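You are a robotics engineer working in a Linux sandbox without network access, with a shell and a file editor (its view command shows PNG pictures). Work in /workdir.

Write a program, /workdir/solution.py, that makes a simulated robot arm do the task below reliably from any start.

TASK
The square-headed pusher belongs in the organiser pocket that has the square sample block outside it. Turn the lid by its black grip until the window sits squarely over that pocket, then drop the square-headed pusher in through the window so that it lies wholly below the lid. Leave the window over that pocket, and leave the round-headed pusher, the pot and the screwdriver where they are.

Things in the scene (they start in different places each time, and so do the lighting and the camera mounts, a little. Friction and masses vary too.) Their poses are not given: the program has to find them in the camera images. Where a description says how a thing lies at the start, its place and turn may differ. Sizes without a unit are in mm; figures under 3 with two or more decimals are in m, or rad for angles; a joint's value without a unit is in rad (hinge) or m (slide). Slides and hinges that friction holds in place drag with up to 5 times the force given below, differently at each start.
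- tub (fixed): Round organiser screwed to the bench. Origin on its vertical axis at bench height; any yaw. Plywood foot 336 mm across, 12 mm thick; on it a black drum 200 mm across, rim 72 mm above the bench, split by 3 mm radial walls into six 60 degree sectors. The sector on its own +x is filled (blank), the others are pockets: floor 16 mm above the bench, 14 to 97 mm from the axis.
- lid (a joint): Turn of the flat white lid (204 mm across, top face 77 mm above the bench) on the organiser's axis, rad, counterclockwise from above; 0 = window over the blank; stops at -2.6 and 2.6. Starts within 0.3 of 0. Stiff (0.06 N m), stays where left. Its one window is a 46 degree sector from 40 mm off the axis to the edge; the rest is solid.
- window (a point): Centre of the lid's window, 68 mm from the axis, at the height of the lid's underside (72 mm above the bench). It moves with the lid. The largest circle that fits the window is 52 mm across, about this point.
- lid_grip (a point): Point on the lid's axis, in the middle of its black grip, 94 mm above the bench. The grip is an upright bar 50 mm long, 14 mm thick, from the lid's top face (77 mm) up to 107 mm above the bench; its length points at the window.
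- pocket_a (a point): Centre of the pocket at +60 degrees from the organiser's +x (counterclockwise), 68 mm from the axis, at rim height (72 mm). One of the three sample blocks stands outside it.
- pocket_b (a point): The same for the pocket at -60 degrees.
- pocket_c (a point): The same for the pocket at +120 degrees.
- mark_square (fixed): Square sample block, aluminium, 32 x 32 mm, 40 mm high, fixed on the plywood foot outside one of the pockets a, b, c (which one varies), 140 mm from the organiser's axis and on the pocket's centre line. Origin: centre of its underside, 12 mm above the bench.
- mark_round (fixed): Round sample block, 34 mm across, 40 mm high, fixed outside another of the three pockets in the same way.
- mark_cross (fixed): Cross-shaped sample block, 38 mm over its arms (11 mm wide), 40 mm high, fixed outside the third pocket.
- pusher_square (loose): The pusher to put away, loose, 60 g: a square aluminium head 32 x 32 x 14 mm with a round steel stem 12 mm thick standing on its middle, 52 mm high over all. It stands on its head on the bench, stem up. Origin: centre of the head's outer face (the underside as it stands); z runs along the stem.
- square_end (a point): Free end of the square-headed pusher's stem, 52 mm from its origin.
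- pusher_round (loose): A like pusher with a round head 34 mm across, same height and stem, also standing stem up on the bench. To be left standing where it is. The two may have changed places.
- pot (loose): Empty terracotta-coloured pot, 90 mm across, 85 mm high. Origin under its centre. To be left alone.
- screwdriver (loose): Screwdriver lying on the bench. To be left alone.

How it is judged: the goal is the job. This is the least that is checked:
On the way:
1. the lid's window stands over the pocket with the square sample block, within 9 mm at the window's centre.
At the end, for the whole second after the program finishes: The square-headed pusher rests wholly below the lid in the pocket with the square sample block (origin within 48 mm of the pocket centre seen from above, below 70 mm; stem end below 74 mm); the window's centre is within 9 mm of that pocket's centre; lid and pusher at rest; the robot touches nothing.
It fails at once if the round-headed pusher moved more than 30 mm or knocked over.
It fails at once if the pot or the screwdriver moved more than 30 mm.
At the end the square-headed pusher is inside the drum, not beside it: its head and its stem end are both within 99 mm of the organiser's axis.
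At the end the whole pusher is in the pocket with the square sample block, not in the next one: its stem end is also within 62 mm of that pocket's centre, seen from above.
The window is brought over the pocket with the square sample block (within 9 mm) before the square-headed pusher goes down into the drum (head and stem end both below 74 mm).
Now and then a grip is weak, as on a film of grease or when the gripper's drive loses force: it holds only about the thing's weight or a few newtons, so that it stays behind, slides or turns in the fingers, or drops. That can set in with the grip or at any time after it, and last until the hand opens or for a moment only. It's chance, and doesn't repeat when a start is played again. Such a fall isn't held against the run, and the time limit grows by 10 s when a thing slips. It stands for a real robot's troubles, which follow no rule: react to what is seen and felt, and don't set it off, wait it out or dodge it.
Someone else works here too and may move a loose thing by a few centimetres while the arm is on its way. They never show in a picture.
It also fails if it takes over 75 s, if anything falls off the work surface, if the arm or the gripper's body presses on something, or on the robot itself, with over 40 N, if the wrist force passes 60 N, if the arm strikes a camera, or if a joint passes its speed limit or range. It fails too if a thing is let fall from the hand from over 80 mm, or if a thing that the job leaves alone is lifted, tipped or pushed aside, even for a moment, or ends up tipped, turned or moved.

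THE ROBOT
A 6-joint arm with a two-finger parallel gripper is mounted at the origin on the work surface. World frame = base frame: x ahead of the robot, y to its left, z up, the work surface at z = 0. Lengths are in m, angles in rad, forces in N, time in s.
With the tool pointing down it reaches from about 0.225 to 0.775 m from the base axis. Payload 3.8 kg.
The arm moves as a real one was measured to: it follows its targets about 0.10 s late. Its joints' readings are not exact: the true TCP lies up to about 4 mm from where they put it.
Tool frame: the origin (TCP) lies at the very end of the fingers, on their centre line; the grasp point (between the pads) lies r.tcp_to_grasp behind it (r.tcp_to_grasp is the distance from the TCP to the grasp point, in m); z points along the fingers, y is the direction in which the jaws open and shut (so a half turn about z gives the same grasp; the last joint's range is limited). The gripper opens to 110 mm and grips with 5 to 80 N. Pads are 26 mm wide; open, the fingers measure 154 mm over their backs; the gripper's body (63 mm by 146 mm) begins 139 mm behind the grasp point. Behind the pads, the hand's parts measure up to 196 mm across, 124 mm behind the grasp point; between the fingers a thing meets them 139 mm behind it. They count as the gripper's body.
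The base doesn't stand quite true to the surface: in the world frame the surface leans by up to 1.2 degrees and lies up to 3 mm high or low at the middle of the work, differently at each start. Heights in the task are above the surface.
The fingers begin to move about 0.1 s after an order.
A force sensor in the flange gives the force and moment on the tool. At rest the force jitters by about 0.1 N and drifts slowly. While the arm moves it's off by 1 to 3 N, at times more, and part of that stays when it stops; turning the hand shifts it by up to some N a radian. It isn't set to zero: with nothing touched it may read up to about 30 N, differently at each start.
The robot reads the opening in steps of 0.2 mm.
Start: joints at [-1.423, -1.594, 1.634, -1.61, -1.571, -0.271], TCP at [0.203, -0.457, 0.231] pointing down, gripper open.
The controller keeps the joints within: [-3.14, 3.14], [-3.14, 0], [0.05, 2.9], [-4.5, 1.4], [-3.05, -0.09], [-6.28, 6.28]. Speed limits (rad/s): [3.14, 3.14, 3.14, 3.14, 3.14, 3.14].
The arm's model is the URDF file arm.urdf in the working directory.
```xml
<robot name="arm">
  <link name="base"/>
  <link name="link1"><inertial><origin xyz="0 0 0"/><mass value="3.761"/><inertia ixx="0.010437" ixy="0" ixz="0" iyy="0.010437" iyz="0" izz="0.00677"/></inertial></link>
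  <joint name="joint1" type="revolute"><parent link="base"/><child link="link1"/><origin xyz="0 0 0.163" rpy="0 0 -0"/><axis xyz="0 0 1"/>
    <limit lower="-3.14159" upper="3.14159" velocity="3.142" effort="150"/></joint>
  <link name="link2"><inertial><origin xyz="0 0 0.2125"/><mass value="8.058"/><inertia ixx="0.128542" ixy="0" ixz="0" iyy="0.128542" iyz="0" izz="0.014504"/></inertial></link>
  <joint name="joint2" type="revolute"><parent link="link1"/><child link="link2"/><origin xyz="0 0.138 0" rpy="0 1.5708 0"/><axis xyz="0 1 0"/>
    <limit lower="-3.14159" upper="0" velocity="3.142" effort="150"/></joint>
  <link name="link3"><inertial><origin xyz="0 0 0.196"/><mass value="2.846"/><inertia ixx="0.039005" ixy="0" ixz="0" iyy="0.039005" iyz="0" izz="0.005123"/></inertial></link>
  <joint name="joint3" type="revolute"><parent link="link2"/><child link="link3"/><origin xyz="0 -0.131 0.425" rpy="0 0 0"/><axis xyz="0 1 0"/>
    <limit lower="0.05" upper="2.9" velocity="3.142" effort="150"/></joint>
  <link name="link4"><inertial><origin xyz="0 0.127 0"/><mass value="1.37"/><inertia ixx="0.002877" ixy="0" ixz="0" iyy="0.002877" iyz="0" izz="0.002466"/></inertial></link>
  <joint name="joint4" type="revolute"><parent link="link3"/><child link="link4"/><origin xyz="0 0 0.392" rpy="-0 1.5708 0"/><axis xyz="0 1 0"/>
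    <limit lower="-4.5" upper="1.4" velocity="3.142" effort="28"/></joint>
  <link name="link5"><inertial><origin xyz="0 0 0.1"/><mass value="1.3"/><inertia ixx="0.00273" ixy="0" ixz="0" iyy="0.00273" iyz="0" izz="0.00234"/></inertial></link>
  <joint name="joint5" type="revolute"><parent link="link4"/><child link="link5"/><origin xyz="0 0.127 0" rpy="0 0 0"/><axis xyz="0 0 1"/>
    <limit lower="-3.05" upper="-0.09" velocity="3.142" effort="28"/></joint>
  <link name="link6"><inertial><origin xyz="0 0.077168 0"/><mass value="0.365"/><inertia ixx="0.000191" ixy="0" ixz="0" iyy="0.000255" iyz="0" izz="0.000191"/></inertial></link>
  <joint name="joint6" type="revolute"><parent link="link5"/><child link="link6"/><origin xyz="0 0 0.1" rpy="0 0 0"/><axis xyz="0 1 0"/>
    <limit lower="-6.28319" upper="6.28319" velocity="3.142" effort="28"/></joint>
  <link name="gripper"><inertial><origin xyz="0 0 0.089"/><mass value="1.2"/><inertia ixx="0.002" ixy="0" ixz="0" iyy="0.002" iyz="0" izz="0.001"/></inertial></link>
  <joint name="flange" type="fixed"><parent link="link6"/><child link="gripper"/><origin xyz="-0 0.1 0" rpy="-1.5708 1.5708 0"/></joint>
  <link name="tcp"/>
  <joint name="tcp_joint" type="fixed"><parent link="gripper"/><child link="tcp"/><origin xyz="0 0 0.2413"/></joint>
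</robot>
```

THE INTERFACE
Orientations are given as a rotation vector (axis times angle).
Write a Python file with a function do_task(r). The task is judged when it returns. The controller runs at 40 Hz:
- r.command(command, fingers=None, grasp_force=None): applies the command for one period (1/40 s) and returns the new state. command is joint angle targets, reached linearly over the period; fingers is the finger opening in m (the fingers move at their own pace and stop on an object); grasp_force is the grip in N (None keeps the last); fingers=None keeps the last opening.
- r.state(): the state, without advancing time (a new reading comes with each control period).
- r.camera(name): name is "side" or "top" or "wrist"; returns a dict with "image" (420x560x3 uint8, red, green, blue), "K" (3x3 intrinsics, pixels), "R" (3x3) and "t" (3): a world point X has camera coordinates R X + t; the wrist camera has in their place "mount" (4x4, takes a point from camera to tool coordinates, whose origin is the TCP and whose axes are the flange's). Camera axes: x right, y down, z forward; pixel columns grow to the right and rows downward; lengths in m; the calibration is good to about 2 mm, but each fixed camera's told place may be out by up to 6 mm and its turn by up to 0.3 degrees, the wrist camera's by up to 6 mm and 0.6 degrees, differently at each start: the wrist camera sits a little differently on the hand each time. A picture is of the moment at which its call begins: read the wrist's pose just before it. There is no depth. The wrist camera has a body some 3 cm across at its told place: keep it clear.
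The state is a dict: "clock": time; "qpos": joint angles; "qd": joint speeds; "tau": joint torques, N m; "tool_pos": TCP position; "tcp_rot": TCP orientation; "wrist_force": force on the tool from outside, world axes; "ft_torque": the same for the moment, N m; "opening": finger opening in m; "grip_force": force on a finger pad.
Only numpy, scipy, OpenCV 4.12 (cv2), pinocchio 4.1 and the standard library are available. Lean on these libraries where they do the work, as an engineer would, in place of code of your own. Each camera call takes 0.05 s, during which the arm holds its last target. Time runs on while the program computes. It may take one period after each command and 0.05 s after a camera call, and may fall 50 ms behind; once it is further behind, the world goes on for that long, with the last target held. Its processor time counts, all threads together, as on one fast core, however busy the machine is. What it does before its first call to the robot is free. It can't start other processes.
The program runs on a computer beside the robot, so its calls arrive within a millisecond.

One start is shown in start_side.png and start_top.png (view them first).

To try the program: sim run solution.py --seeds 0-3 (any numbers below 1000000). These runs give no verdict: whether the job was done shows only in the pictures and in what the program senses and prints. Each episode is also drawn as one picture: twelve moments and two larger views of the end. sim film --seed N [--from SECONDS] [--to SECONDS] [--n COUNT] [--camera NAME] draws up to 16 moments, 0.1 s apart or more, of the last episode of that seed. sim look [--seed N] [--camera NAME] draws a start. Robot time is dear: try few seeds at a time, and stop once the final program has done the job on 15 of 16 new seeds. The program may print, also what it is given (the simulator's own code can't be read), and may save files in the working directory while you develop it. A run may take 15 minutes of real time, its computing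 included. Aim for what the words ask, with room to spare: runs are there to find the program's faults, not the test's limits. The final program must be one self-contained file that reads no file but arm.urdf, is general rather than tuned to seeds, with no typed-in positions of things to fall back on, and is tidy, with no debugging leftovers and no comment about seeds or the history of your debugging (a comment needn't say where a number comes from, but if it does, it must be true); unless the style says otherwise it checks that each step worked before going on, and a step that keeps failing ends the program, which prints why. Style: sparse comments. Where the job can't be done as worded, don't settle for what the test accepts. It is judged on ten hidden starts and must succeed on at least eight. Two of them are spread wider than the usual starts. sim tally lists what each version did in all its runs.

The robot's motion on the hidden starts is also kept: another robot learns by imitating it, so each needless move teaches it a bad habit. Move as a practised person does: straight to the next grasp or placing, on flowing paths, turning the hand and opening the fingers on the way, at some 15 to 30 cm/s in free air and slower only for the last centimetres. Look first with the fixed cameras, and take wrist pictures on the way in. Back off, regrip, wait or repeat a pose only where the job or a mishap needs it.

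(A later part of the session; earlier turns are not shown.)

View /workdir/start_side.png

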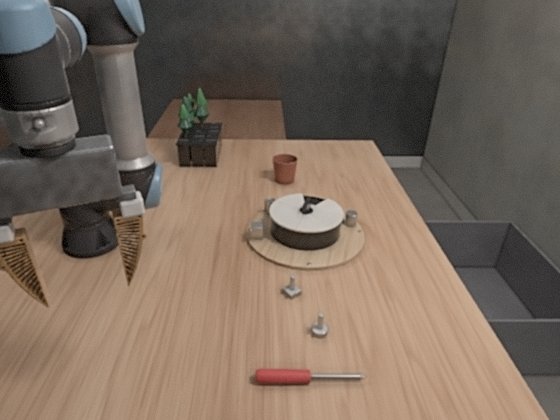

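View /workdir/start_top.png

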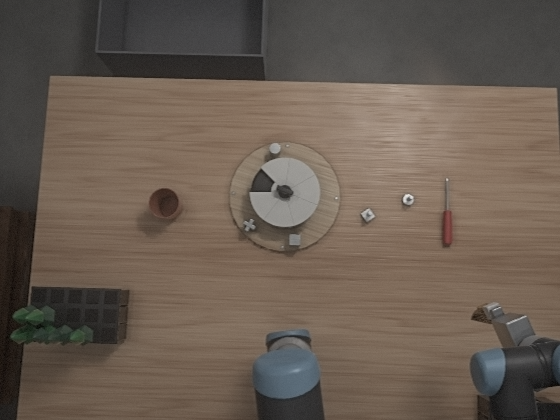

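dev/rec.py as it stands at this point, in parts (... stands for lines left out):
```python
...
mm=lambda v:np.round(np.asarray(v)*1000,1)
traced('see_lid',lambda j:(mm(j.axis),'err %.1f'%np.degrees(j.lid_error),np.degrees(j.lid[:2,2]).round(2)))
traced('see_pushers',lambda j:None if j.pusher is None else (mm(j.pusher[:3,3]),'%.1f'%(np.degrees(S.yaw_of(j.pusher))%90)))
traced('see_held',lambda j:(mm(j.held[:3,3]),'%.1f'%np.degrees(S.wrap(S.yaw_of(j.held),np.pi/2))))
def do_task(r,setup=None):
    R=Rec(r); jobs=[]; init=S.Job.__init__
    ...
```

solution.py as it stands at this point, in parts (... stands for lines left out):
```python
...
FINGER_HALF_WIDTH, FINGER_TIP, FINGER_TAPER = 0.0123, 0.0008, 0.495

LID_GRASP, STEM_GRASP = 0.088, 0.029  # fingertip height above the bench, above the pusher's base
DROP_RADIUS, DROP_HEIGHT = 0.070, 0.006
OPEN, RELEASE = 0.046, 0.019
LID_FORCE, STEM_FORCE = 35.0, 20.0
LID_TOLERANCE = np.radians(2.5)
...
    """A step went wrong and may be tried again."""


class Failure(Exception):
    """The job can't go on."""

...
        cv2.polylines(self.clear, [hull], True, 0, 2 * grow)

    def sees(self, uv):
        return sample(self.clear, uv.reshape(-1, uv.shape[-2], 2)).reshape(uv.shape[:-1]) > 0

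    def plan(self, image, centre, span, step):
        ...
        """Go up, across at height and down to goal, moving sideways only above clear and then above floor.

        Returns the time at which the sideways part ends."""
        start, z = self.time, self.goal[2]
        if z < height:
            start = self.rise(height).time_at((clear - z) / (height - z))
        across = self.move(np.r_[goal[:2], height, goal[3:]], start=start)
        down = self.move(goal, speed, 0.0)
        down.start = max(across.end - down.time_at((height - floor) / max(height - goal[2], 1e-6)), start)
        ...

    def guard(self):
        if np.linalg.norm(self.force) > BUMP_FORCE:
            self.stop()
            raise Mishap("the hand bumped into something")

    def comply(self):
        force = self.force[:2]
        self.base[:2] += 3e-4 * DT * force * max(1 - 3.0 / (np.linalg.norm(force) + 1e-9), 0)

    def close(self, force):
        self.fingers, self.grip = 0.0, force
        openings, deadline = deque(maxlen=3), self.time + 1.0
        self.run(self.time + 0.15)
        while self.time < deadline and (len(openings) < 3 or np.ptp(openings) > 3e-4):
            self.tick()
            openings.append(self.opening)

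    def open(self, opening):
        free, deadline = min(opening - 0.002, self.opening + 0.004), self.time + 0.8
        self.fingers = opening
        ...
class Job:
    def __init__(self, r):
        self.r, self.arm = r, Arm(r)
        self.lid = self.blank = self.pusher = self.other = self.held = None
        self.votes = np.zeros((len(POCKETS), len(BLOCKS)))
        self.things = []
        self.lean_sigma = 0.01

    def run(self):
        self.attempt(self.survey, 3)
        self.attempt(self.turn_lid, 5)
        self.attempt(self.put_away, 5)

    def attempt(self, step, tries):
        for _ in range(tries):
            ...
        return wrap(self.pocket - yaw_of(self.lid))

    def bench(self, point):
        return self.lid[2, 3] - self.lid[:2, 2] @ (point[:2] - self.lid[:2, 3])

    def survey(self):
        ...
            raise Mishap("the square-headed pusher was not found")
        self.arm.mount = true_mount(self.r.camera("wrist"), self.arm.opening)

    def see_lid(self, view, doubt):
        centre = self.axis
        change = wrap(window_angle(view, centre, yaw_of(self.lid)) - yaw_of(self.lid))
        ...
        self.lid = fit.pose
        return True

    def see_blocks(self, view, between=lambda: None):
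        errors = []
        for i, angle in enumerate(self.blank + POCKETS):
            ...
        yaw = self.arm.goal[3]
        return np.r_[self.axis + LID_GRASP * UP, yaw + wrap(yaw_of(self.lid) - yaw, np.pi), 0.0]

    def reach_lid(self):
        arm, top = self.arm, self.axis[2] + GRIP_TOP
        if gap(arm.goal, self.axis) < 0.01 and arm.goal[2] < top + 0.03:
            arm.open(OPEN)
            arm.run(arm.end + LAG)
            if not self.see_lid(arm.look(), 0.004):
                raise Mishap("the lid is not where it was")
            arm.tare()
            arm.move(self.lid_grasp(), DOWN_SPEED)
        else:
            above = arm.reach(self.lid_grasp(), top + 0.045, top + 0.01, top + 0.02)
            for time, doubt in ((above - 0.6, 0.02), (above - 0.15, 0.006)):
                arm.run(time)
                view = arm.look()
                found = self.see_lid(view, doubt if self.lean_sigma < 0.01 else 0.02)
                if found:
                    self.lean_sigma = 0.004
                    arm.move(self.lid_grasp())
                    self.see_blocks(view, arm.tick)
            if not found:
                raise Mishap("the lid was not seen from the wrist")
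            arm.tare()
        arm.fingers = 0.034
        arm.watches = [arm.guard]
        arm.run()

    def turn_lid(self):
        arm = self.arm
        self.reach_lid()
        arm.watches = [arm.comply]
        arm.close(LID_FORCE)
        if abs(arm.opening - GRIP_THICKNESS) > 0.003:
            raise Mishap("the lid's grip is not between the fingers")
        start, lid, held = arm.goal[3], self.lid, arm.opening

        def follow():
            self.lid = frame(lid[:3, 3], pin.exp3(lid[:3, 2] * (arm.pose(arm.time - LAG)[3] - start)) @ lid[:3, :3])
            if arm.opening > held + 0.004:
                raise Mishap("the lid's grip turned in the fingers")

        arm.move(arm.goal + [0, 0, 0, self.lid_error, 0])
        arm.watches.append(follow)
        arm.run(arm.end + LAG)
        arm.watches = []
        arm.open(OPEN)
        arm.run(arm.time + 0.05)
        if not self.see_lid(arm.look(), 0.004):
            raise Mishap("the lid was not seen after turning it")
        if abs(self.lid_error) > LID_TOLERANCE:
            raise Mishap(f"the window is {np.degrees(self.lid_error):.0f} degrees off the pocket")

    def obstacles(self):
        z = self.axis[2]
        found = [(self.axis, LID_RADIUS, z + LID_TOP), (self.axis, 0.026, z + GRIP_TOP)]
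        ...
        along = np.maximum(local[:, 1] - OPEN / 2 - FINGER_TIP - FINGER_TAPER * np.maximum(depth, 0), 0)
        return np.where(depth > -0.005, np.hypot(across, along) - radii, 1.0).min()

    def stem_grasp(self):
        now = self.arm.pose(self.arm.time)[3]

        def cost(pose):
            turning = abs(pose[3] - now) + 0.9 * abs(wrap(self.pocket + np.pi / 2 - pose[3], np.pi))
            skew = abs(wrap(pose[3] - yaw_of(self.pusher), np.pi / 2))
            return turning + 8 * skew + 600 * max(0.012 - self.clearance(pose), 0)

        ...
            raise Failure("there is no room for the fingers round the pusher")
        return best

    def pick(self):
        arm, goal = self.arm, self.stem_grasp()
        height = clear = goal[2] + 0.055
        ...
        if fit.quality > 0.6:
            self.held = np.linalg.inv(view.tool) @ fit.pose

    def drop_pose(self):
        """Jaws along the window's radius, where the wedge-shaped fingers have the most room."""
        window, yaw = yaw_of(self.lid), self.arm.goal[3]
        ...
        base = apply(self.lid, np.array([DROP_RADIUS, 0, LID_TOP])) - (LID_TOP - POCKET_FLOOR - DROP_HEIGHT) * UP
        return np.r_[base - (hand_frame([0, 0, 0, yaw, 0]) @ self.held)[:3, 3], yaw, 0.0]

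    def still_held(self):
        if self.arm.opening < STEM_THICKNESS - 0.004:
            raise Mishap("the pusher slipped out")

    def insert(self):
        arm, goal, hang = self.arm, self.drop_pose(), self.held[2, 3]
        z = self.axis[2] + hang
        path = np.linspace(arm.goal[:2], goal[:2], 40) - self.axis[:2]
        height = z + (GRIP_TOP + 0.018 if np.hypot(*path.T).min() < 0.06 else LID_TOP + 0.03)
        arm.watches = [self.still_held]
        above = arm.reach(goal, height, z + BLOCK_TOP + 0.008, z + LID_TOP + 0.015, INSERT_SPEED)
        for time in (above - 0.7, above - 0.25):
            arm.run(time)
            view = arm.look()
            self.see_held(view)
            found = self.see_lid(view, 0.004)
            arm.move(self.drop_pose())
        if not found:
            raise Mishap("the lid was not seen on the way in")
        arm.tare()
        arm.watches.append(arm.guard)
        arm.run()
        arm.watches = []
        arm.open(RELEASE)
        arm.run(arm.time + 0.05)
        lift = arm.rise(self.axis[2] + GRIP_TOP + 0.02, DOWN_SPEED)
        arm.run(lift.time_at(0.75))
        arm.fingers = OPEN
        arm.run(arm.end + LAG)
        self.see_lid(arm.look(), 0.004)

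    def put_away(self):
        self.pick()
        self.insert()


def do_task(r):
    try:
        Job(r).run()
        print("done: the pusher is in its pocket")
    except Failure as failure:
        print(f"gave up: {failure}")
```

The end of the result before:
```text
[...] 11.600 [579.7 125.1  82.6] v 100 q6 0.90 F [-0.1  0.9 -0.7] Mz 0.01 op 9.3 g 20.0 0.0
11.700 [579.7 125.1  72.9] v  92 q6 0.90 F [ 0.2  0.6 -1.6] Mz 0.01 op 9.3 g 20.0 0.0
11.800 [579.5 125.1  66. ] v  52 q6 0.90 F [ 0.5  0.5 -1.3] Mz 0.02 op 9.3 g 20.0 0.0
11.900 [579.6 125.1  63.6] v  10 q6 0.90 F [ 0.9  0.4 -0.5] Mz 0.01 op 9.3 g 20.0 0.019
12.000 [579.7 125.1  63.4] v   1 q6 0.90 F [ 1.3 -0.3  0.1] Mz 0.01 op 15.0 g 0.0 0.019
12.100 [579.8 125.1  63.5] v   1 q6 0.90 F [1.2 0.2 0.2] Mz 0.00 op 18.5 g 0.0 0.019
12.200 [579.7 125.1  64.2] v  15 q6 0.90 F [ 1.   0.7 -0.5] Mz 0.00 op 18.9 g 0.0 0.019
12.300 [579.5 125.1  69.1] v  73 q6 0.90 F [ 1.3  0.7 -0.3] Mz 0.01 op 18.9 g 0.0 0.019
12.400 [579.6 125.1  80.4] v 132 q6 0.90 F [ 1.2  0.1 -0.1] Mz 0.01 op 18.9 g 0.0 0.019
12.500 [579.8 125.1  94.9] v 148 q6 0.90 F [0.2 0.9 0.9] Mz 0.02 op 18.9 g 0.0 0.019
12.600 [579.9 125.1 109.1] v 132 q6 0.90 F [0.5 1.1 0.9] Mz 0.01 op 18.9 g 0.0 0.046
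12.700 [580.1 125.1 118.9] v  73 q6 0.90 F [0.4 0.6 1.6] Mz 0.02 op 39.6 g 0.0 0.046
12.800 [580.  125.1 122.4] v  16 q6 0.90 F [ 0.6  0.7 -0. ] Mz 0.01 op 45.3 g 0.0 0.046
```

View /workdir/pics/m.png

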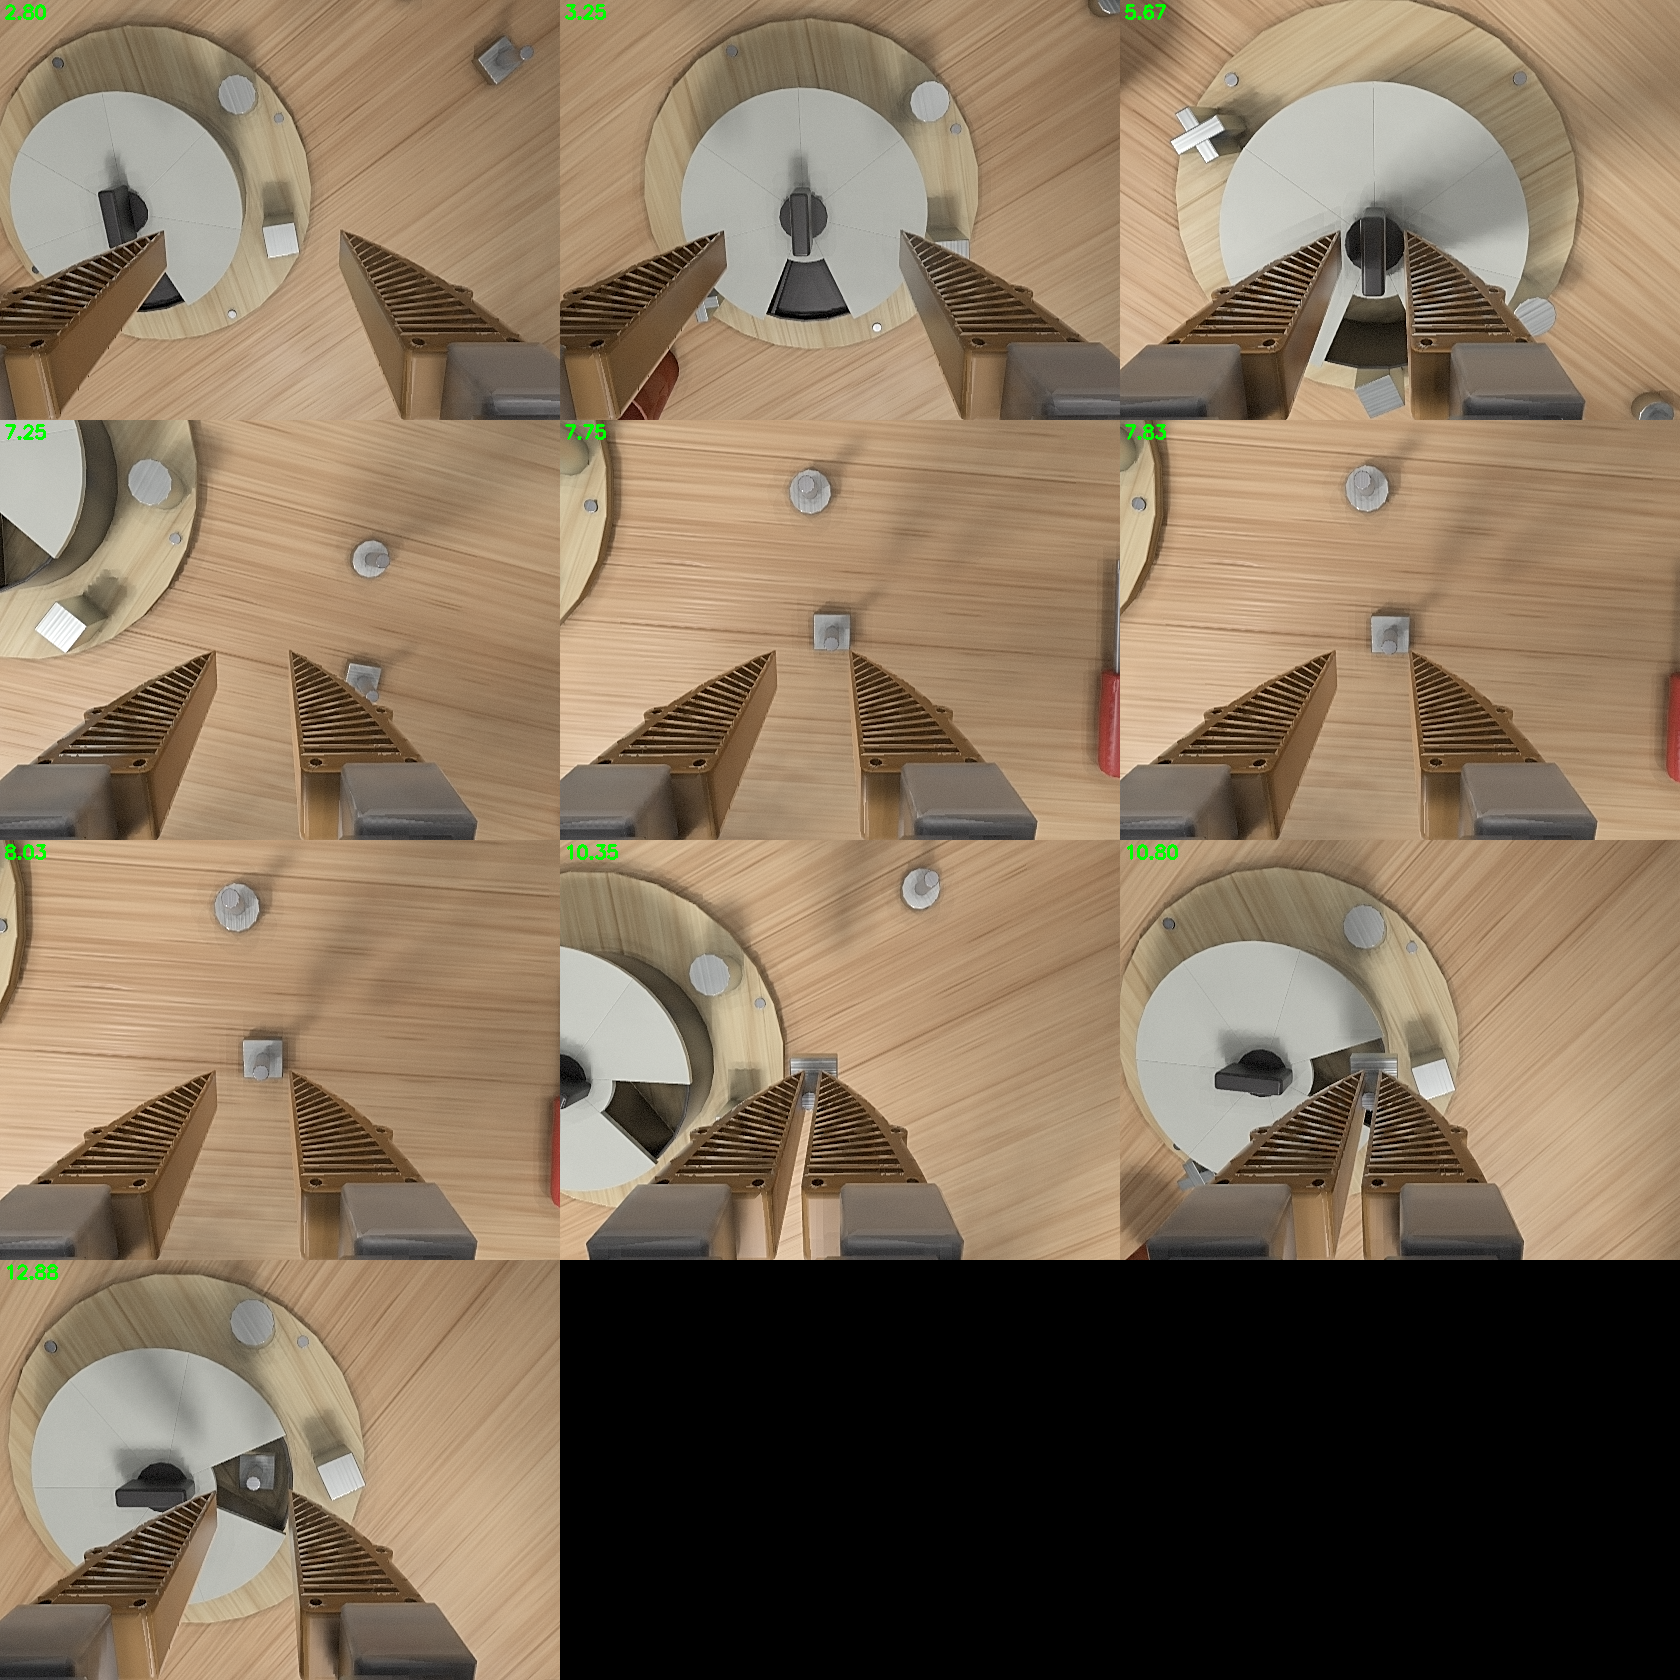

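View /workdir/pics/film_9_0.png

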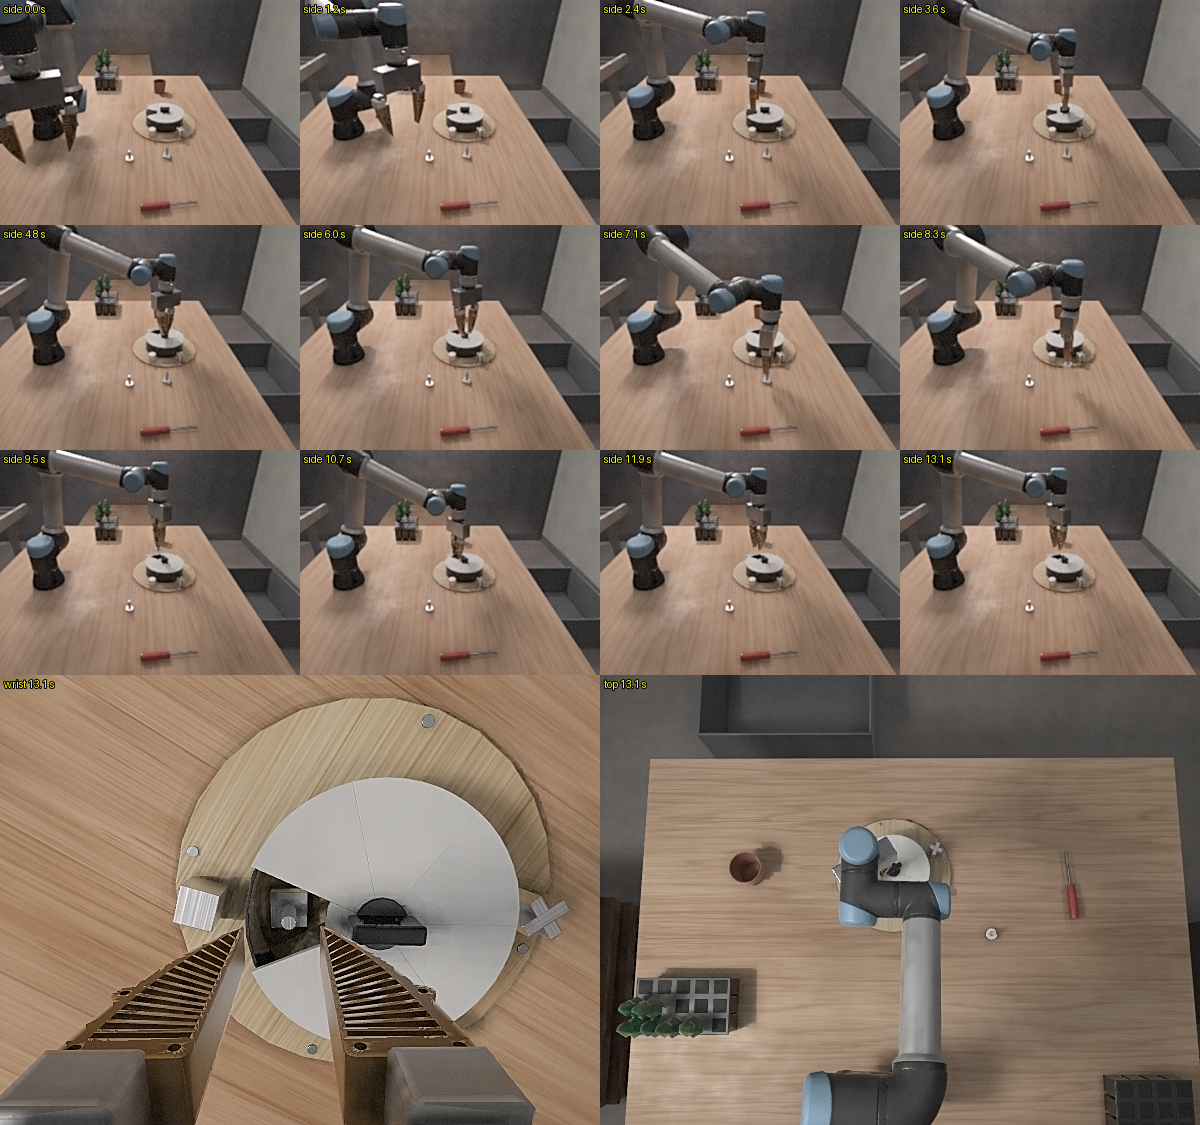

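```bash
cd /workdir; python3 - <<'E'
s=open('solution.py').read()
def rep(a,b,c=1):
    global s
    assert s.count(a)>=1,a
    s=s.replace(a,b)
rep('''        start, z = self.time, self.goal[2]
        if z < height:
            start = self.rise(height).time_at((clear - z) / (height - z))
''','''        start = self.time
        if self.goal[2] < height:
            self.rise(height)
        while self.pose(start)[2] < clear and start < self.end:
            start += DT
''')
rep('''    def close(self, force):
''','''    def close(self, force, thickness):
        """Grip, and tell whether something about that thick is between the pads, which give a little."""
''')
rep('''            openings.append(self.opening)
''','''            openings.append(self.opening)
        return -0.006 < self.opening - thickness < 0.002
''')
rep("OPEN, RELEASE = 0.046, 0.019","WIDE, OPEN, RELEASE = 0.100, 0.046, 0.019")
rep('''        self.lid = self.blank = self.pusher = self.other = self.held = None
''','''        self.lid = self.blank = self.pusher = self.other = self.held = self.lost = None
''')
rep("self.lean_sigma = 0.01\n","self.lid_seen_close = False\n")
rep('''        self.attempt(self.put_away, 5)
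''','''        self.attempt(self.put_away, 7)
        if abs(self.lid_error) > 1.5 * LID_TOLERANCE:
            self.attempt(self.turn_lid, 3)
        self.arm.run()
''')
a=s.index("    def see_lid"); b=s.index("    def see_blocks")
s=s[:a]+'''    def see_lid(self, view):
        doubt, lean = (0.006, 0.004) if self.lid_seen_close else (0.024, 0.01)
        change = wrap(window_angle(view, self.axis, yaw_of(self.lid)) - yaw_of(self.lid))
        poses = [frame(self.lid[:3, 3], turn(a) @ self.lid[:3, :3]) for a in (0, change)]
        pose = view.search(LID, poses, grid(doubt, 0.002))
        fit = view.fit(LID, pose, [0.005, 0.005, 0.005, lean, lean, 0.05], (6, 4, 2, 2))
        if fit.quality < 0.7 or fit.seen < 0.4:
            return False
        if not self.lid_seen_close:
            # The top camera is off by about as much for everything it saw.
            shift = fit.pose[:3, 3] - self.lid[:3, 3]
            for pose in filter(lambda pose: pose is not None, (self.pusher, self.other)):
                pose[:3, 3] += shift
            self.things = [(centre + shift, radius, top) for centre, radius, top in self.things]
        self.lid, self.lid_seen_close = fit.pose, True
        return True

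'''+s[b:]
a=s.index("    def reach_lid"); b=s.index("    def obstacles")
s=s[:a]+'''    def reach_lid(self):
        arm, top = self.arm, self.axis[2] + GRIP_TOP
        if gap(arm.goal, self.axis) < 0.01 and arm.goal[2] < top + 0.03:
            arm.open(OPEN)
            arm.run(max(arm.end, arm.time + LAG))
            if not self.see_lid(arm.look()):
                raise Mishap("the lid is not where it was")
            arm.move(self.lid_grasp(), DOWN_SPEED)
        else:
            above = arm.reach(self.lid_grasp(), top + 0.045, top + 0.01, top + 0.02)
            for time in (above - 0.65, above - 0.15):
                arm.run(time)
                view = arm.look()
                found = self.see_lid(view)
                if found:
                    arm.move(self.lid_grasp(), start=max(arm.time, above - 0.5))
                    self.see_blocks(view, arm.tick)
            if not found:
                raise Mishap("the lid was not seen from the wrist")
            arm.fingers = 0.034
        arm.settle()

    def turn_lid(self):
        arm = self.arm
        self.reach_lid()
        arm.watches = [arm.comply]
        if not arm.close(LID_FORCE, GRIP_THICKNESS):
            raise Mishap("the lid's grip is not between the fingers")
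        start, lid = arm.goal[3], self.lid

        def follow():
            turned = arm.pose(arm.time - LAG)[3] - start
            self.lid = frame(lid[:3, 3], lid[:3, :3] @ turn(turned))
            if arm.opening > GRIP_THICKNESS + 0.004:
                raise Mishap("the lid's grip turned in the fingers")

        arm.move(arm.goal + [0, 0, 0, self.lid_error, 0])
        arm.watches.append(follow)
        arm.run(arm.end + DT)
        arm.watches = [follow] if False else []
        arm.open(OPEN)
        arm.rise(self.axis[2] + CROSSING)
        arm.run(arm.time + 0.075)
        if not self.see_lid(arm.look()):
            raise Mishap("the lid was not seen after turning it")
        if abs(self.lid_error) > LID_TOLERANCE:
            raise Mishap(f"the window is {np.degrees(self.lid_error):.0f} degrees off the pocket")

'''.replace("[follow] if False else []","[]")+s[b:]
rep("DROP_RADIUS, DROP_HEIGHT","CROSSING = GRIP_TOP + 0.022\nDROP_RADIUS, DROP_HEIGHT") if False else None
rep("DROP_RADIUS, DROP_HEIGHT = 0.070","CROSSING = GRIP_TOP + 0.022\nDROP_RADIUS, DROP_HEIGHT = 0.070")
rep('''    def comply(self):''','''    def settle(self):
        """Finish the motion under way, stopping at a bump."""
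        self.tare()
        self.watches.append(self.guard)
        self.run()
        self.watches = []

    def comply(self):''')
rep('''            self.stop()
            raise Mishap("the hand bumped into something")''','''            self.stop()
            raise Bump("the hand bumped into something")''')
rep('''class Failure(''','''class Bump(Mishap):
    pass


class Failure(''')
# pushers: heads on the bench
a=s.index("    def pick(self)"); b=s.index("    def drop_pose")
s=s[:a]+'''    def see_pusher(self, view):
        """Follow the standing pusher, whether on the bench or on a part of the organiser."""
        position = self.pusher[:3, 3]
        if gap(position, self.axis) > FOOT_RADIUS + 0.012:
            return self.see_pushers(view, position, 0.1, 2)
        fit = view.match({"square": STANDING}, position, 0.002)["square"]
        found = fit.seen > 0.6 and fit.quality > 0.5
        if found:
            self.pusher = fit.pose
        return found

    def pick(self):
        arm, goal = self.arm, self.stem_grasp()
        floor = goal[2] + 0.055
        height, clear = max(floor, arm.goal[2]), goal[2] + 0.035
        if gap(arm.goal, goal) > 0.07 or gap(arm.goal, self.axis) < FOOT_RADIUS:
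            height, clear = max(height, self.axis[2] + CROSSING), max(clear, self.axis[2] + GRIP_TOP + 0.004)
        arm.fingers = OPEN
        above = arm.reach(goal, height, clear, floor)
        early = [(above - 0.55, 0.07)] if above - 0.55 > arm.time else []
        for time, limit in early + [(above - 0.05, 0.011)]:
            arm.run(time)
            found = self.see_pusher(arm.look())
            if found:
                before, goal = goal, self.stem_grasp(goal[3])
                if gap(goal, before) > limit or abs(goal[3] - before[3]) > 15 * limit:
                    raise Mishap("the pusher has moved")
                arm.move(goal)
        if not found:
            self.lost = self.pusher[:3, 3]
            raise Mishap("the pusher is not where it was")
        arm.settle()
        if not arm.close(STEM_FORCE, STEM_THICKNESS):
            arm.open(OPEN)
            raise Mishap("the stem is not between the fingers")
        self.held = np.linalg.inv(arm.tool) @ self.pusher
        self.held[1, 3] = 0.0

    def see_held(self, view):
        """The pusher's place in the hand; it may have slid down or turned."""
        head, pose, sigma = HEADS["square"], view.tool @ self.held, [0.0015, 0.0015, 0.002, FIXED, FIXED, 0.2]
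        fit = view.fit(head, pose, sigma)
        if fit.quality < 0.75:
            poses = [frame(pose[:3, 3], turn(a) @ pose[:3, :3]) for a in np.arange(-4, 4) * np.pi / 16]
            slid = view.fit(head, view.search(head, poses, np.arange(-0.026, 0.015, 0.001)[:, None] * UP), sigma)
            if slid.quality > fit.quality + 0.15:
                fit = slid
        if fit.quality > 0.6:
            self.held = np.linalg.inv(view.tool) @ fit.pose
        self.dbg = fit.quality

'''+s[b:]
rep('''    def stem_grasp(self):
        now = self.arm.pose(self.arm.time)[3]
''','''    def stem_grasp(self, planned=None):
        now = self.arm.goal[3]
''')
rep('''            turning = abs(pose[3] - now) + 0.9 * abs(wrap(self.pocket + np.pi / 2 - pose[3], np.pi))
''','''            later = abs(wrap(self.pocket + np.pi / 2 - pose[3], np.pi))
            turning = abs(pose[3] - now) + (0.9 * later if planned is None else 0)
''')
a=s.index("    def still_held"); b=s.index("def do_task")
s=s[:a]+'''    def still_held(self):
        if self.arm.opening < STEM_THICKNESS / 2:
            self.lost, self.held = (self.arm.tool @ self.held)[:3, 3], None
            raise Mishap("the pusher slipped out")

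    def in_window(self):
        tip = self.arm.tool[:3, 3]
        return gap(tip, self.axis) < LID_RADIUS and tip[2] < self.axis[2] + LID_TOP + 0.008

    def insert(self):
        arm, goal = self.arm, self.drop_pose()
        z = self.axis[2] + self.held[2, 3]
        path = np.linspace(arm.goal[:2], goal[:2], 40) - self.axis[:2]
        height = z + (GRIP_TOP + 0.018 if np.hypot(*path.T).min() < 0.06 else LID_TOP + 0.03)
        clear = z + BLOCK_TOP + 0.008 if gap(arm.goal, self.axis) > FOOT_RADIUS else height - 0.012
        arm.watches = [self.still_held]
        above = arm.reach(goal, height, clear, z + LID_TOP + 0.015, INSERT_SPEED)
        for time in ([above - 0.75] if above - 0.75 > arm.time else []) + [above - 0.25]:
            arm.run(time)
            view = arm.look()
            self.see_held(view)
            found = self.see_lid(view)
            arm.move(self.drop_pose())
        if not found:
            raise Mishap("the lid was not seen on the way in")
        try:
            arm.settle()
        except Bump:
            arm.watches = []
            if not self.in_window():
                raise
        self.lost, self.held = (arm.tool @ self.held)[:3, 3], None
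        arm.open(RELEASE)

    def withdraw(self):
        arm = self.arm
        arm.fingers = RELEASE
        lift = arm.rise(self.axis[2] + CROSSING, DOWN_SPEED)
        arm.run(lift.time_at(0.75))
        arm.fingers = OPEN
        arm.run(arm.end)

    def locate(self, view):
        """Look for the pusher near where it left the hand: in the pocket, on the lid, the foot or the bench."""
        spots = self.lost + grid(0.1, 0.002)
        local = (spots - self.axis) @ turn(yaw_of(self.lid))
        radius, angle = np.hypot(local[:, 0], local[:, 1]), abs(np.arctan2(local[:, 1], local[:, 0]))
        window = (angle < WINDOW_HALF) & (radius > WINDOW_INNER) & (radius < LID_RADIUS)
        for angle in self.blank + POCKETS:
            block = frame(self.axis + BLOCK_RADIUS * heading(angle))
            view.hide(apply(block, arc(0.021, BLOCK_TOP, 12)[:, 0]))
        view.hide(apply(self.lid, np.array([(x, y, z) for x in (-0.026, 0.026) for y in (-0.008, 0.008)
                                            for z in (LID_TOP, GRIP_TOP)])))
        supports = ((POCKET_FLOOR, window), (LID_TOP, (radius < LID_RADIUS) & ~window),
                    (FOOT_TOP, (radius > LID_RADIUS + 0.01) & (radius < FOOT_RADIUS)), (0.0, radius >= FOOT_RADIUS))
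        best = Fit(None, 0.55, 0)
        for height, region in supports:
            if region.any():
                shifts = np.column_stack([spots[region, :2], self.bench(spots[region].T) + height])
                pose = view.search(STANDING, [frame(0, turn(a)) for a in np.arange(8) * np.pi / 16], shifts)
                fit = view.fit(STANDING, pose, [0.004, 0.004, 0.002, FIXED, FIXED, 0.2])
                print(height, fit.quality, fit.seen, fit.pose[:3, 3])
                if fit.seen > 0.5 and fit.quality > best.quality:
                    best = fit
                if height == POCKET_FLOOR and best.quality > 0.7:
                    break
        return best.pose

    def find_lost(self):
        arm = self.arm
        if self.in_window():
            self.withdraw()
        else:
            arm.fingers = OPEN
            arm.run(max(arm.end, arm.time + 0.2))
        for offset in (None, 0.0, 0.08):
            if offset is not None:
                height = self.axis[2] + CROSSING + 0.04
                arm.reach(np.r_[self.lost[:2] + offset * heading(arm.goal[3])[:2], height, arm.goal[3], 0.0],
                          height, height - 0.03, height)
                arm.run(arm.end - 0.2)
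                arm.fingers = WIDE
                arm.run()
            view = arm.look()
            self.see_lid(view)
            pose = self.locate(view)
            if pose is not None:
                self.pusher, self.lost = pose, None
                return
        raise Failure("the pusher was not found again")

    def stowed(self):
        position = self.pusher[:3, 3]
        return gap(position, self.axis) < LID_RADIUS and position[2] < self.axis[2] + LID_TOP / 2

    def put_away(self):
        if self.lost is not None:
            self.find_lost()
        if not self.stowed():
            if self.held is None:
                self.pick()
            self.insert()
            self.find_lost()
        if not self.stowed():
            raise Mishap("the pusher did not go into the pocket")


'''+s[b:]
rep("HEADS = {","STANDING = np.concatenate([fourfold([(0.0158, 0.0158)], HEAD_TOP, 10), arc(0.0058, PUSHER_TOP, 12)])\nHEADS = {")
rep('''        return sample(self.clear, uv.reshape(-1, uv.shape[-2], 2)).reshape(uv.shape[:-1]) > 0''','''        return sample(self.clear, uv.reshape(-1, uv.shape[-2], 2)).reshape(uv.shape[:-1]) > 0''')
rep("self.lid[:2, 2] @ (point[:2] - self.lid[:2, 3])","(point[:2].T - self.lid[:2, 3]) @ self.lid[:2, 2]")
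open('solution.py','w').write(s)
s=open('dev/rec.py').read()
rep("np.pi/2))))","np.pi/2)),round(j.dbg,2)))")
open('dev/rec.py','w').write(s)
E
sim run dev/rec.py --seeds 2-7
```

```text
seed 2: ran (14.63 s, 0.13 s of it while the program computed)
  peaks (forces smoothed over 0.04 s; joint_speed as a share of its limit): {'wrist_N': 6.05, 'joint_speed': 0.46}; upsets: ['pusher_square was moved 19 mm at 6.7 s']
  printed:
      0.00 see_pushers ->True (array([ 554.4, -249. ,   -0.1]), '37.0') (155 ms)
      2.48 see_lid ->True (array([529.8, 147.3,   0.6]), 'err -67.1', array([-0.2 , -0.77])) (51 ms)
      2.98 see_lid ->True (array([531.1, 147.1,  -1.6]), 'err -66.2', array([-0.32, -0.99])) (12 ms)
      5.30 see_lid ->True (array([530.8, 145.9,  -1.3]), 'err -0.1', array([-0.6, -0.8])) (11 ms)
      6.85 see_pushers ->False (array([ 543.5, -247.1,    0.5]), '37.0') (7 ms)
      7.35 see_pushers ->True (array([ 563.5, -257.3,   -7.3]), '39.9') (27 ms)
    7.3 s, put_away: the pusher has moved
      7.75 see_pushers ->True (array([ 563.8, -257.4,   -7.4]), '40.2') (35 ms)
      10.55 see_held -> (array([ 0.5, -0.1, 28.7]), '3.7', np.float64(0.61)) (15 ms)
      10.55 see_lid ->True (array([530. , 146.1,  -2.6]), 'err 1.0', array([-0.62, -0.77])) (11 ms)
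      11.05 see_held -> (array([-0.1, -0.2, 28.8]), '0.2', np.float64(0.9)) (4 ms)
      11.05 see_lid ->True (array([529.6, 146.1,  -1.4]), 'err -0.3', array([-0.57, -0.68])) (8 ms)
      13.15 see_lid ->True (array([529.8, 145.5,  -1.2]), 'err -0.2', array([-0.55, -0.66])) (11 ms)
    0.016 0.6517087575448476 1.0 [0.4706 0.1772 0.0134]
    0.077 0.37964764559736464 0.5769230769230769 [0.4593 0.11   0.0748]
    0.012 0.3559245178594109 0.5769230769230769 [0.4227 0.2004 0.0103]
    0.0 0.2493565982596212 1.0 [ 0.4001  0.2731 -0.0009]
    done: the pusher is in its pocket
    votes [[1.2, 1.2, 2.7], [1.8, 1.2, 0.7], [1.4, 1.8, 0.7]]
    KEY 0.03442
seed 3: ran (14.25 s)
  peaks (forces smoothed over 0.04 s; joint_speed as a share of its limit): {'wrist_N': 6.39, 'joint_speed': 0.44}; upsets: ['pusher_square was moved 25 mm at 1.4 s']
  printed:
      0.00 see_pushers ->True (array([ 551.8, -231.8,   -0. ]), '60.4') (167 ms)
      2.20 see_lid ->True (array([487.3,  90.7,  -5.4]), 'err 114.5', array([-0.46, -0.25])) (63 ms)
      2.70 see_lid ->True (array([487.8,  89.9,  -5.8]), 'err 114.9', array([-0.41, -0.14])) (13 ms)
      5.65 see_lid ->True (array([488.9,  89.2,  -5.7]), 'err 1.1', array([-0.8 ,  0.19])) (12 ms)
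      6.92 see_pushers ->False (array([ 547.9, -225.2,   -5.4]), '60.4') (3 ms)
      7.42 see_pushers ->True (array([ 536.9, -203.8,   -5.8]), '60.7') (40 ms)
    7.4 s, put_away: the pusher has moved
      7.85 see_pushers ->True (array([ 536.8, -203.5,   -4.8]), '60.9') (41 ms)
      10.30 see_held -> (array([ 0.7,  0. , 28.6]), '-0.0', np.float64(0.93)) (4 ms)
      10.30 see_lid ->True (array([489. ,  89.6,  -4.8]), 'err 0.9', array([-0.83,  0.17])) (12 ms)
      10.80 see_held -> (array([ 0.4,  0. , 29.4]), '-2.5', np.float64(0.8)) (0 ms)
      10.80 see_lid ->True (array([489.4,  90.1,  -5.3]), 'err 1.0', array([-0.85,  0.11])) (12 ms)
      12.90 see_lid ->True (array([489.6,  90.1,  -5.5]), 'err 1.0', array([-0.94,  0.1 ])) (11 ms)
    0.016 0.7316503744372139 1.0 [0.4392 0.1428 0.0089]
    done: the pusher is in its pocket
    votes [[0.9, 0.9, 1.8], [1.7, 2.6, 1.1], [1.9, 1.2, 0.8]]
    KEY 0.05527
seed 4: ran (12.93 s, 0.18 s of it while the program computed)
  peaks (forces smoothed over 0.04 s; joint_speed as a share of its limit): {'wrist_N': 4.13, 'joint_speed': 0.68}
  printed:
      0.00 see_pushers ->True (array([ 535.7, -238.1,    0. ]), '76.2') (153 ms)
      2.33 see_lid ->True (array([518.1, 113.3,   0.6]), 'err 44.7', array([ 0.37, -0.05])) (60 ms)
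      2.83 see_lid ->True (array([519.5, 113.2,  -0.2]), 'err 45.4', array([ 0.41, -0.1 ])) (15 ms)
      4.90 see_lid ->True (array([519.2, 113.2,   0. ]), 'err 0.3', array([ 0.48, -0.24])) (8 ms)
      6.28 see_pushers ->True (array([ 541.3, -234.9,   -1.7]), '76.4') (23 ms)
      6.78 see_pushers ->True (array([ 541.1, -234.2,   -1.3]), '75.9') (20 ms)
      8.82 see_held -> (array([ 0.7, -0.4, 29.3]), '0.4', np.float64(0.87)) (3 ms)
      8.82 see_lid ->False (array([519.2, 113.2,   0. ]), 'err 0.3', array([ 0.48, -0.24])) (13 ms)
      9.32 see_held -> (array([ 0.8, -0.7, 29.6]), '-3.9', np.float64(0.76)) (1 ms)
      9.32 see_lid ->True (array([519.4, 113.2,  -0.5]), 'err -0.2', array([ 0.58, -0.28])) (11 ms)
      11.40 see_lid ->True (array([519.6, 113. ,  -0.3]), 'err 0.1', array([ 0.72, -0.18])) (8 ms)
    0.016 0.6816209554372382 1.0 [0.516  0.0456 0.0151]
    0.077 0.5354955452843752 0.28846153846153844 [0.5157 0.1053 0.0767]
    0.012 0.34269048425969095 0.5769230769230769 [ 0.504  -0.007   0.0115]
    0.0 0.339018068179873 1.0 [ 0.4206 -0.0406  0.0005]
    done: the pusher is in its pocket
    votes [[2.8, 1.6, 1.1], [0.9, 0.9, 1.7], [1.1, 1.7, 0.5]]
    KEY 0.05517
seed 5: ran (14.75 s)
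  peaks (forces smoothed over 0.04 s; joint_speed as a share of its limit): {'wrist_N': 5.31, 'joint_speed': 0.44}
  printed:
      0.00 see_pushers ->True (array([ 555.2, -332.2,   -0.1]), '22.1') (165 ms)
      2.65 see_lid ->True (array([517.2, 208.5,  -1. ]), 'err -60.2', array([ 0.17, -0.83])) (52 ms)
      3.15 see_lid ->True (array([517.5, 208.3,  -0.6]), 'err -59.8', array([ 0.31, -0.94])) (15 ms)
      5.40 see_lid ->True (array([517.9, 208.4,  -0.5]), 'err -0.2', array([ 0.21, -1.18])) (11 ms)
      7.47 see_pushers ->True (array([ 558.4, -332.8,  -11.2]), '21.3') (37 ms)
      7.97 see_pushers ->True (array([ 558.9, -332.5,  -11.7]), '21.0') (38 ms)
      10.80 see_held -> (array([ 0.5,  0. , 28.8]), '-1.1', np.float64(0.8)) (4 ms)
      10.80 see_lid ->True (array([517.9, 209.1,  -0.6]), 'err -0.0', array([ 0.16, -1.21])) (11 ms)
      11.30 see_held -> (array([ 0.4, -0. , 29.4]), '0.4', np.float64(0.82)) (2 ms)
      11.30 see_lid ->True (array([517.8, 208.5,  -0.6]), 'err -0.5', array([ 0.2 , -1.28])) (12 ms)
      13.40 see_lid ->True (array([517.8, 208.2,  -0.4]), 'err -0.4', array([ 0.3 , -1.29])) (11 ms)
    0.016 0.7010282796256591 1.0 [0.4843 0.1442 0.0135]
    done: the pusher is in its pocket
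    votes [[1.7, 2.8, 0.9], [2.7, 1.6, 1.1], [0.7, 0.6, 0.8]]
    KEY 0.05229
seed 6: ran (13.97 s)
  peaks (forces smoothed over 0.04 s; joint_speed as a share of its limit): {'wrist_N': 7.89, 'joint_speed': 0.51}
  printed:
      0.00 see_pushers ->True (array([ 548. , -289.3,    0. ]), '89.7') (119 ms)
      2.50 see_lid ->True (array([451.9, 193.2,   1.3]), 'err -50.2', array([ 1.08, -0.36])) (60 ms)
      3.00 see_lid ->True (array([452.3, 192.9,   1.1]), 'err -50.1', array([ 1.22, -0.39])) (11 ms)
      5.10 see_lid ->True (array([452.9, 193.2,   1.2]), 'err -0.3', array([ 1.24, -0.49])) (11 ms)
      6.97 see_pushers ->True (array([ 547.2, -282.6,   -5. ]), '88.3') (36 ms)
      7.47 see_pushers ->True (array([ 547.2, -281.6,   -4.4]), '88.3') (24 ms)
      10.05 see_held -> (array([ 0.7, -0.5, 29.3]), '0.0', np.float64(0.82)) (4 ms)
      10.05 see_lid ->False (array([452.9, 193.2,   1.2]), 'err -0.3', array([ 1.24, -0.49])) (11 ms)
      10.55 see_held -> (array([-0.1, -0.5, 29.4]), '-0.1', np.float64(0.89)) (4 ms)
      10.55 see_lid ->True (array([453.4, 192.9,   1.2]), 'err -0.6', array([ 1.17, -0.45])) (11 ms)
      12.62 see_lid ->True (array([453.5, 192.8,   1.2]), 'err -0.5', array([ 1.2 , -0.36])) (12 ms)
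    0.016 0.7560048816838149 1.0 [0.4745 0.125  0.0161]
    done: the pusher is in its pocket
    votes [[0.9, 1.0, 1.8], [2.7, 1.6, 1.1], [0.8, 1.0, 0.3]]
    KEY 0.03158
seed 7: ran (13.7 s)
  peaks (forces smoothed over 0.04 s; joint_speed as a share of its limit): {'wrist_N': 5.17, 'joint_speed': 0.44}
  printed:
      0.00 see_pushers ->True (array([ 433.8, -184.3,   -0. ]), '47.9') (143 ms)
      2.35 see_lid ->True (array([548.5,  97.5,   0.4]), 'err 115.8', array([-0.  , -0.93])) (51 ms)
      2.85 see_lid ->True (array([549.2,  97.7,  -0.4]), 'err 116.1', array([-0.02, -1.11])) (11 ms)
      5.78 see_lid ->True (array([549.1,  97.2,  -0.5]), 'err 0.1', array([ 0.2 , -0.96])) (7 ms)
      6.97 see_pushers ->False (array([ 430.7, -179.9,    0.4]), '47.9') (16 ms)
      7.47 see_pushers ->True (array([ 431.9, -180.8,   -5.2]), '50.4') (44 ms)
      9.78 see_held -> (array([ 0.4, -0.6, 28.5]), '-3.4', np.float64(0.8)) (3 ms)
      9.78 see_lid ->True (array([548.6,  96.9,  -0.9]), 'err -0.2', array([ 0.22, -0.93])) (11 ms)
      10.28 see_held -> (array([ 0.6, -0.1, 28.6]), '0.7', np.float64(0.82)) (4 ms)
      10.28 see_lid ->True (array([549.6,  96.4,  -0.4]), 'err 0.1', array([ 0.27, -0.94])) (11 ms)
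      12.35 see_lid ->True (array([550. ,  96.3,   0. ]), 'err -0.1', array([ 0.3 , -0.99])) (7 ms)
    0.016 0.7000866090983374 1.0 [0.6152 0.1123 0.0156]
    done: the pusher is in its pocket
    votes [[1.2, 1.0, 2.6], [1.2, 1.9, 0.6], [1.0, 0.7, 0.5]]
    KEY 0.05081
seed 2 drawn, picture: /workdir/pics/film_15_2.png
seed 3 drawn, picture: /workdir/pics/film_15_3.png
seed 4 drawn, picture: /workdir/pics/film_15_4.png
seed 5 drawn, picture: /workdir/pics/film_15_5.png
seed 6 drawn, picture: /workdir/pics/film_15_6.png
seed 7 drawn, picture: /workdir/pics/film_15_7.png
6 run
```

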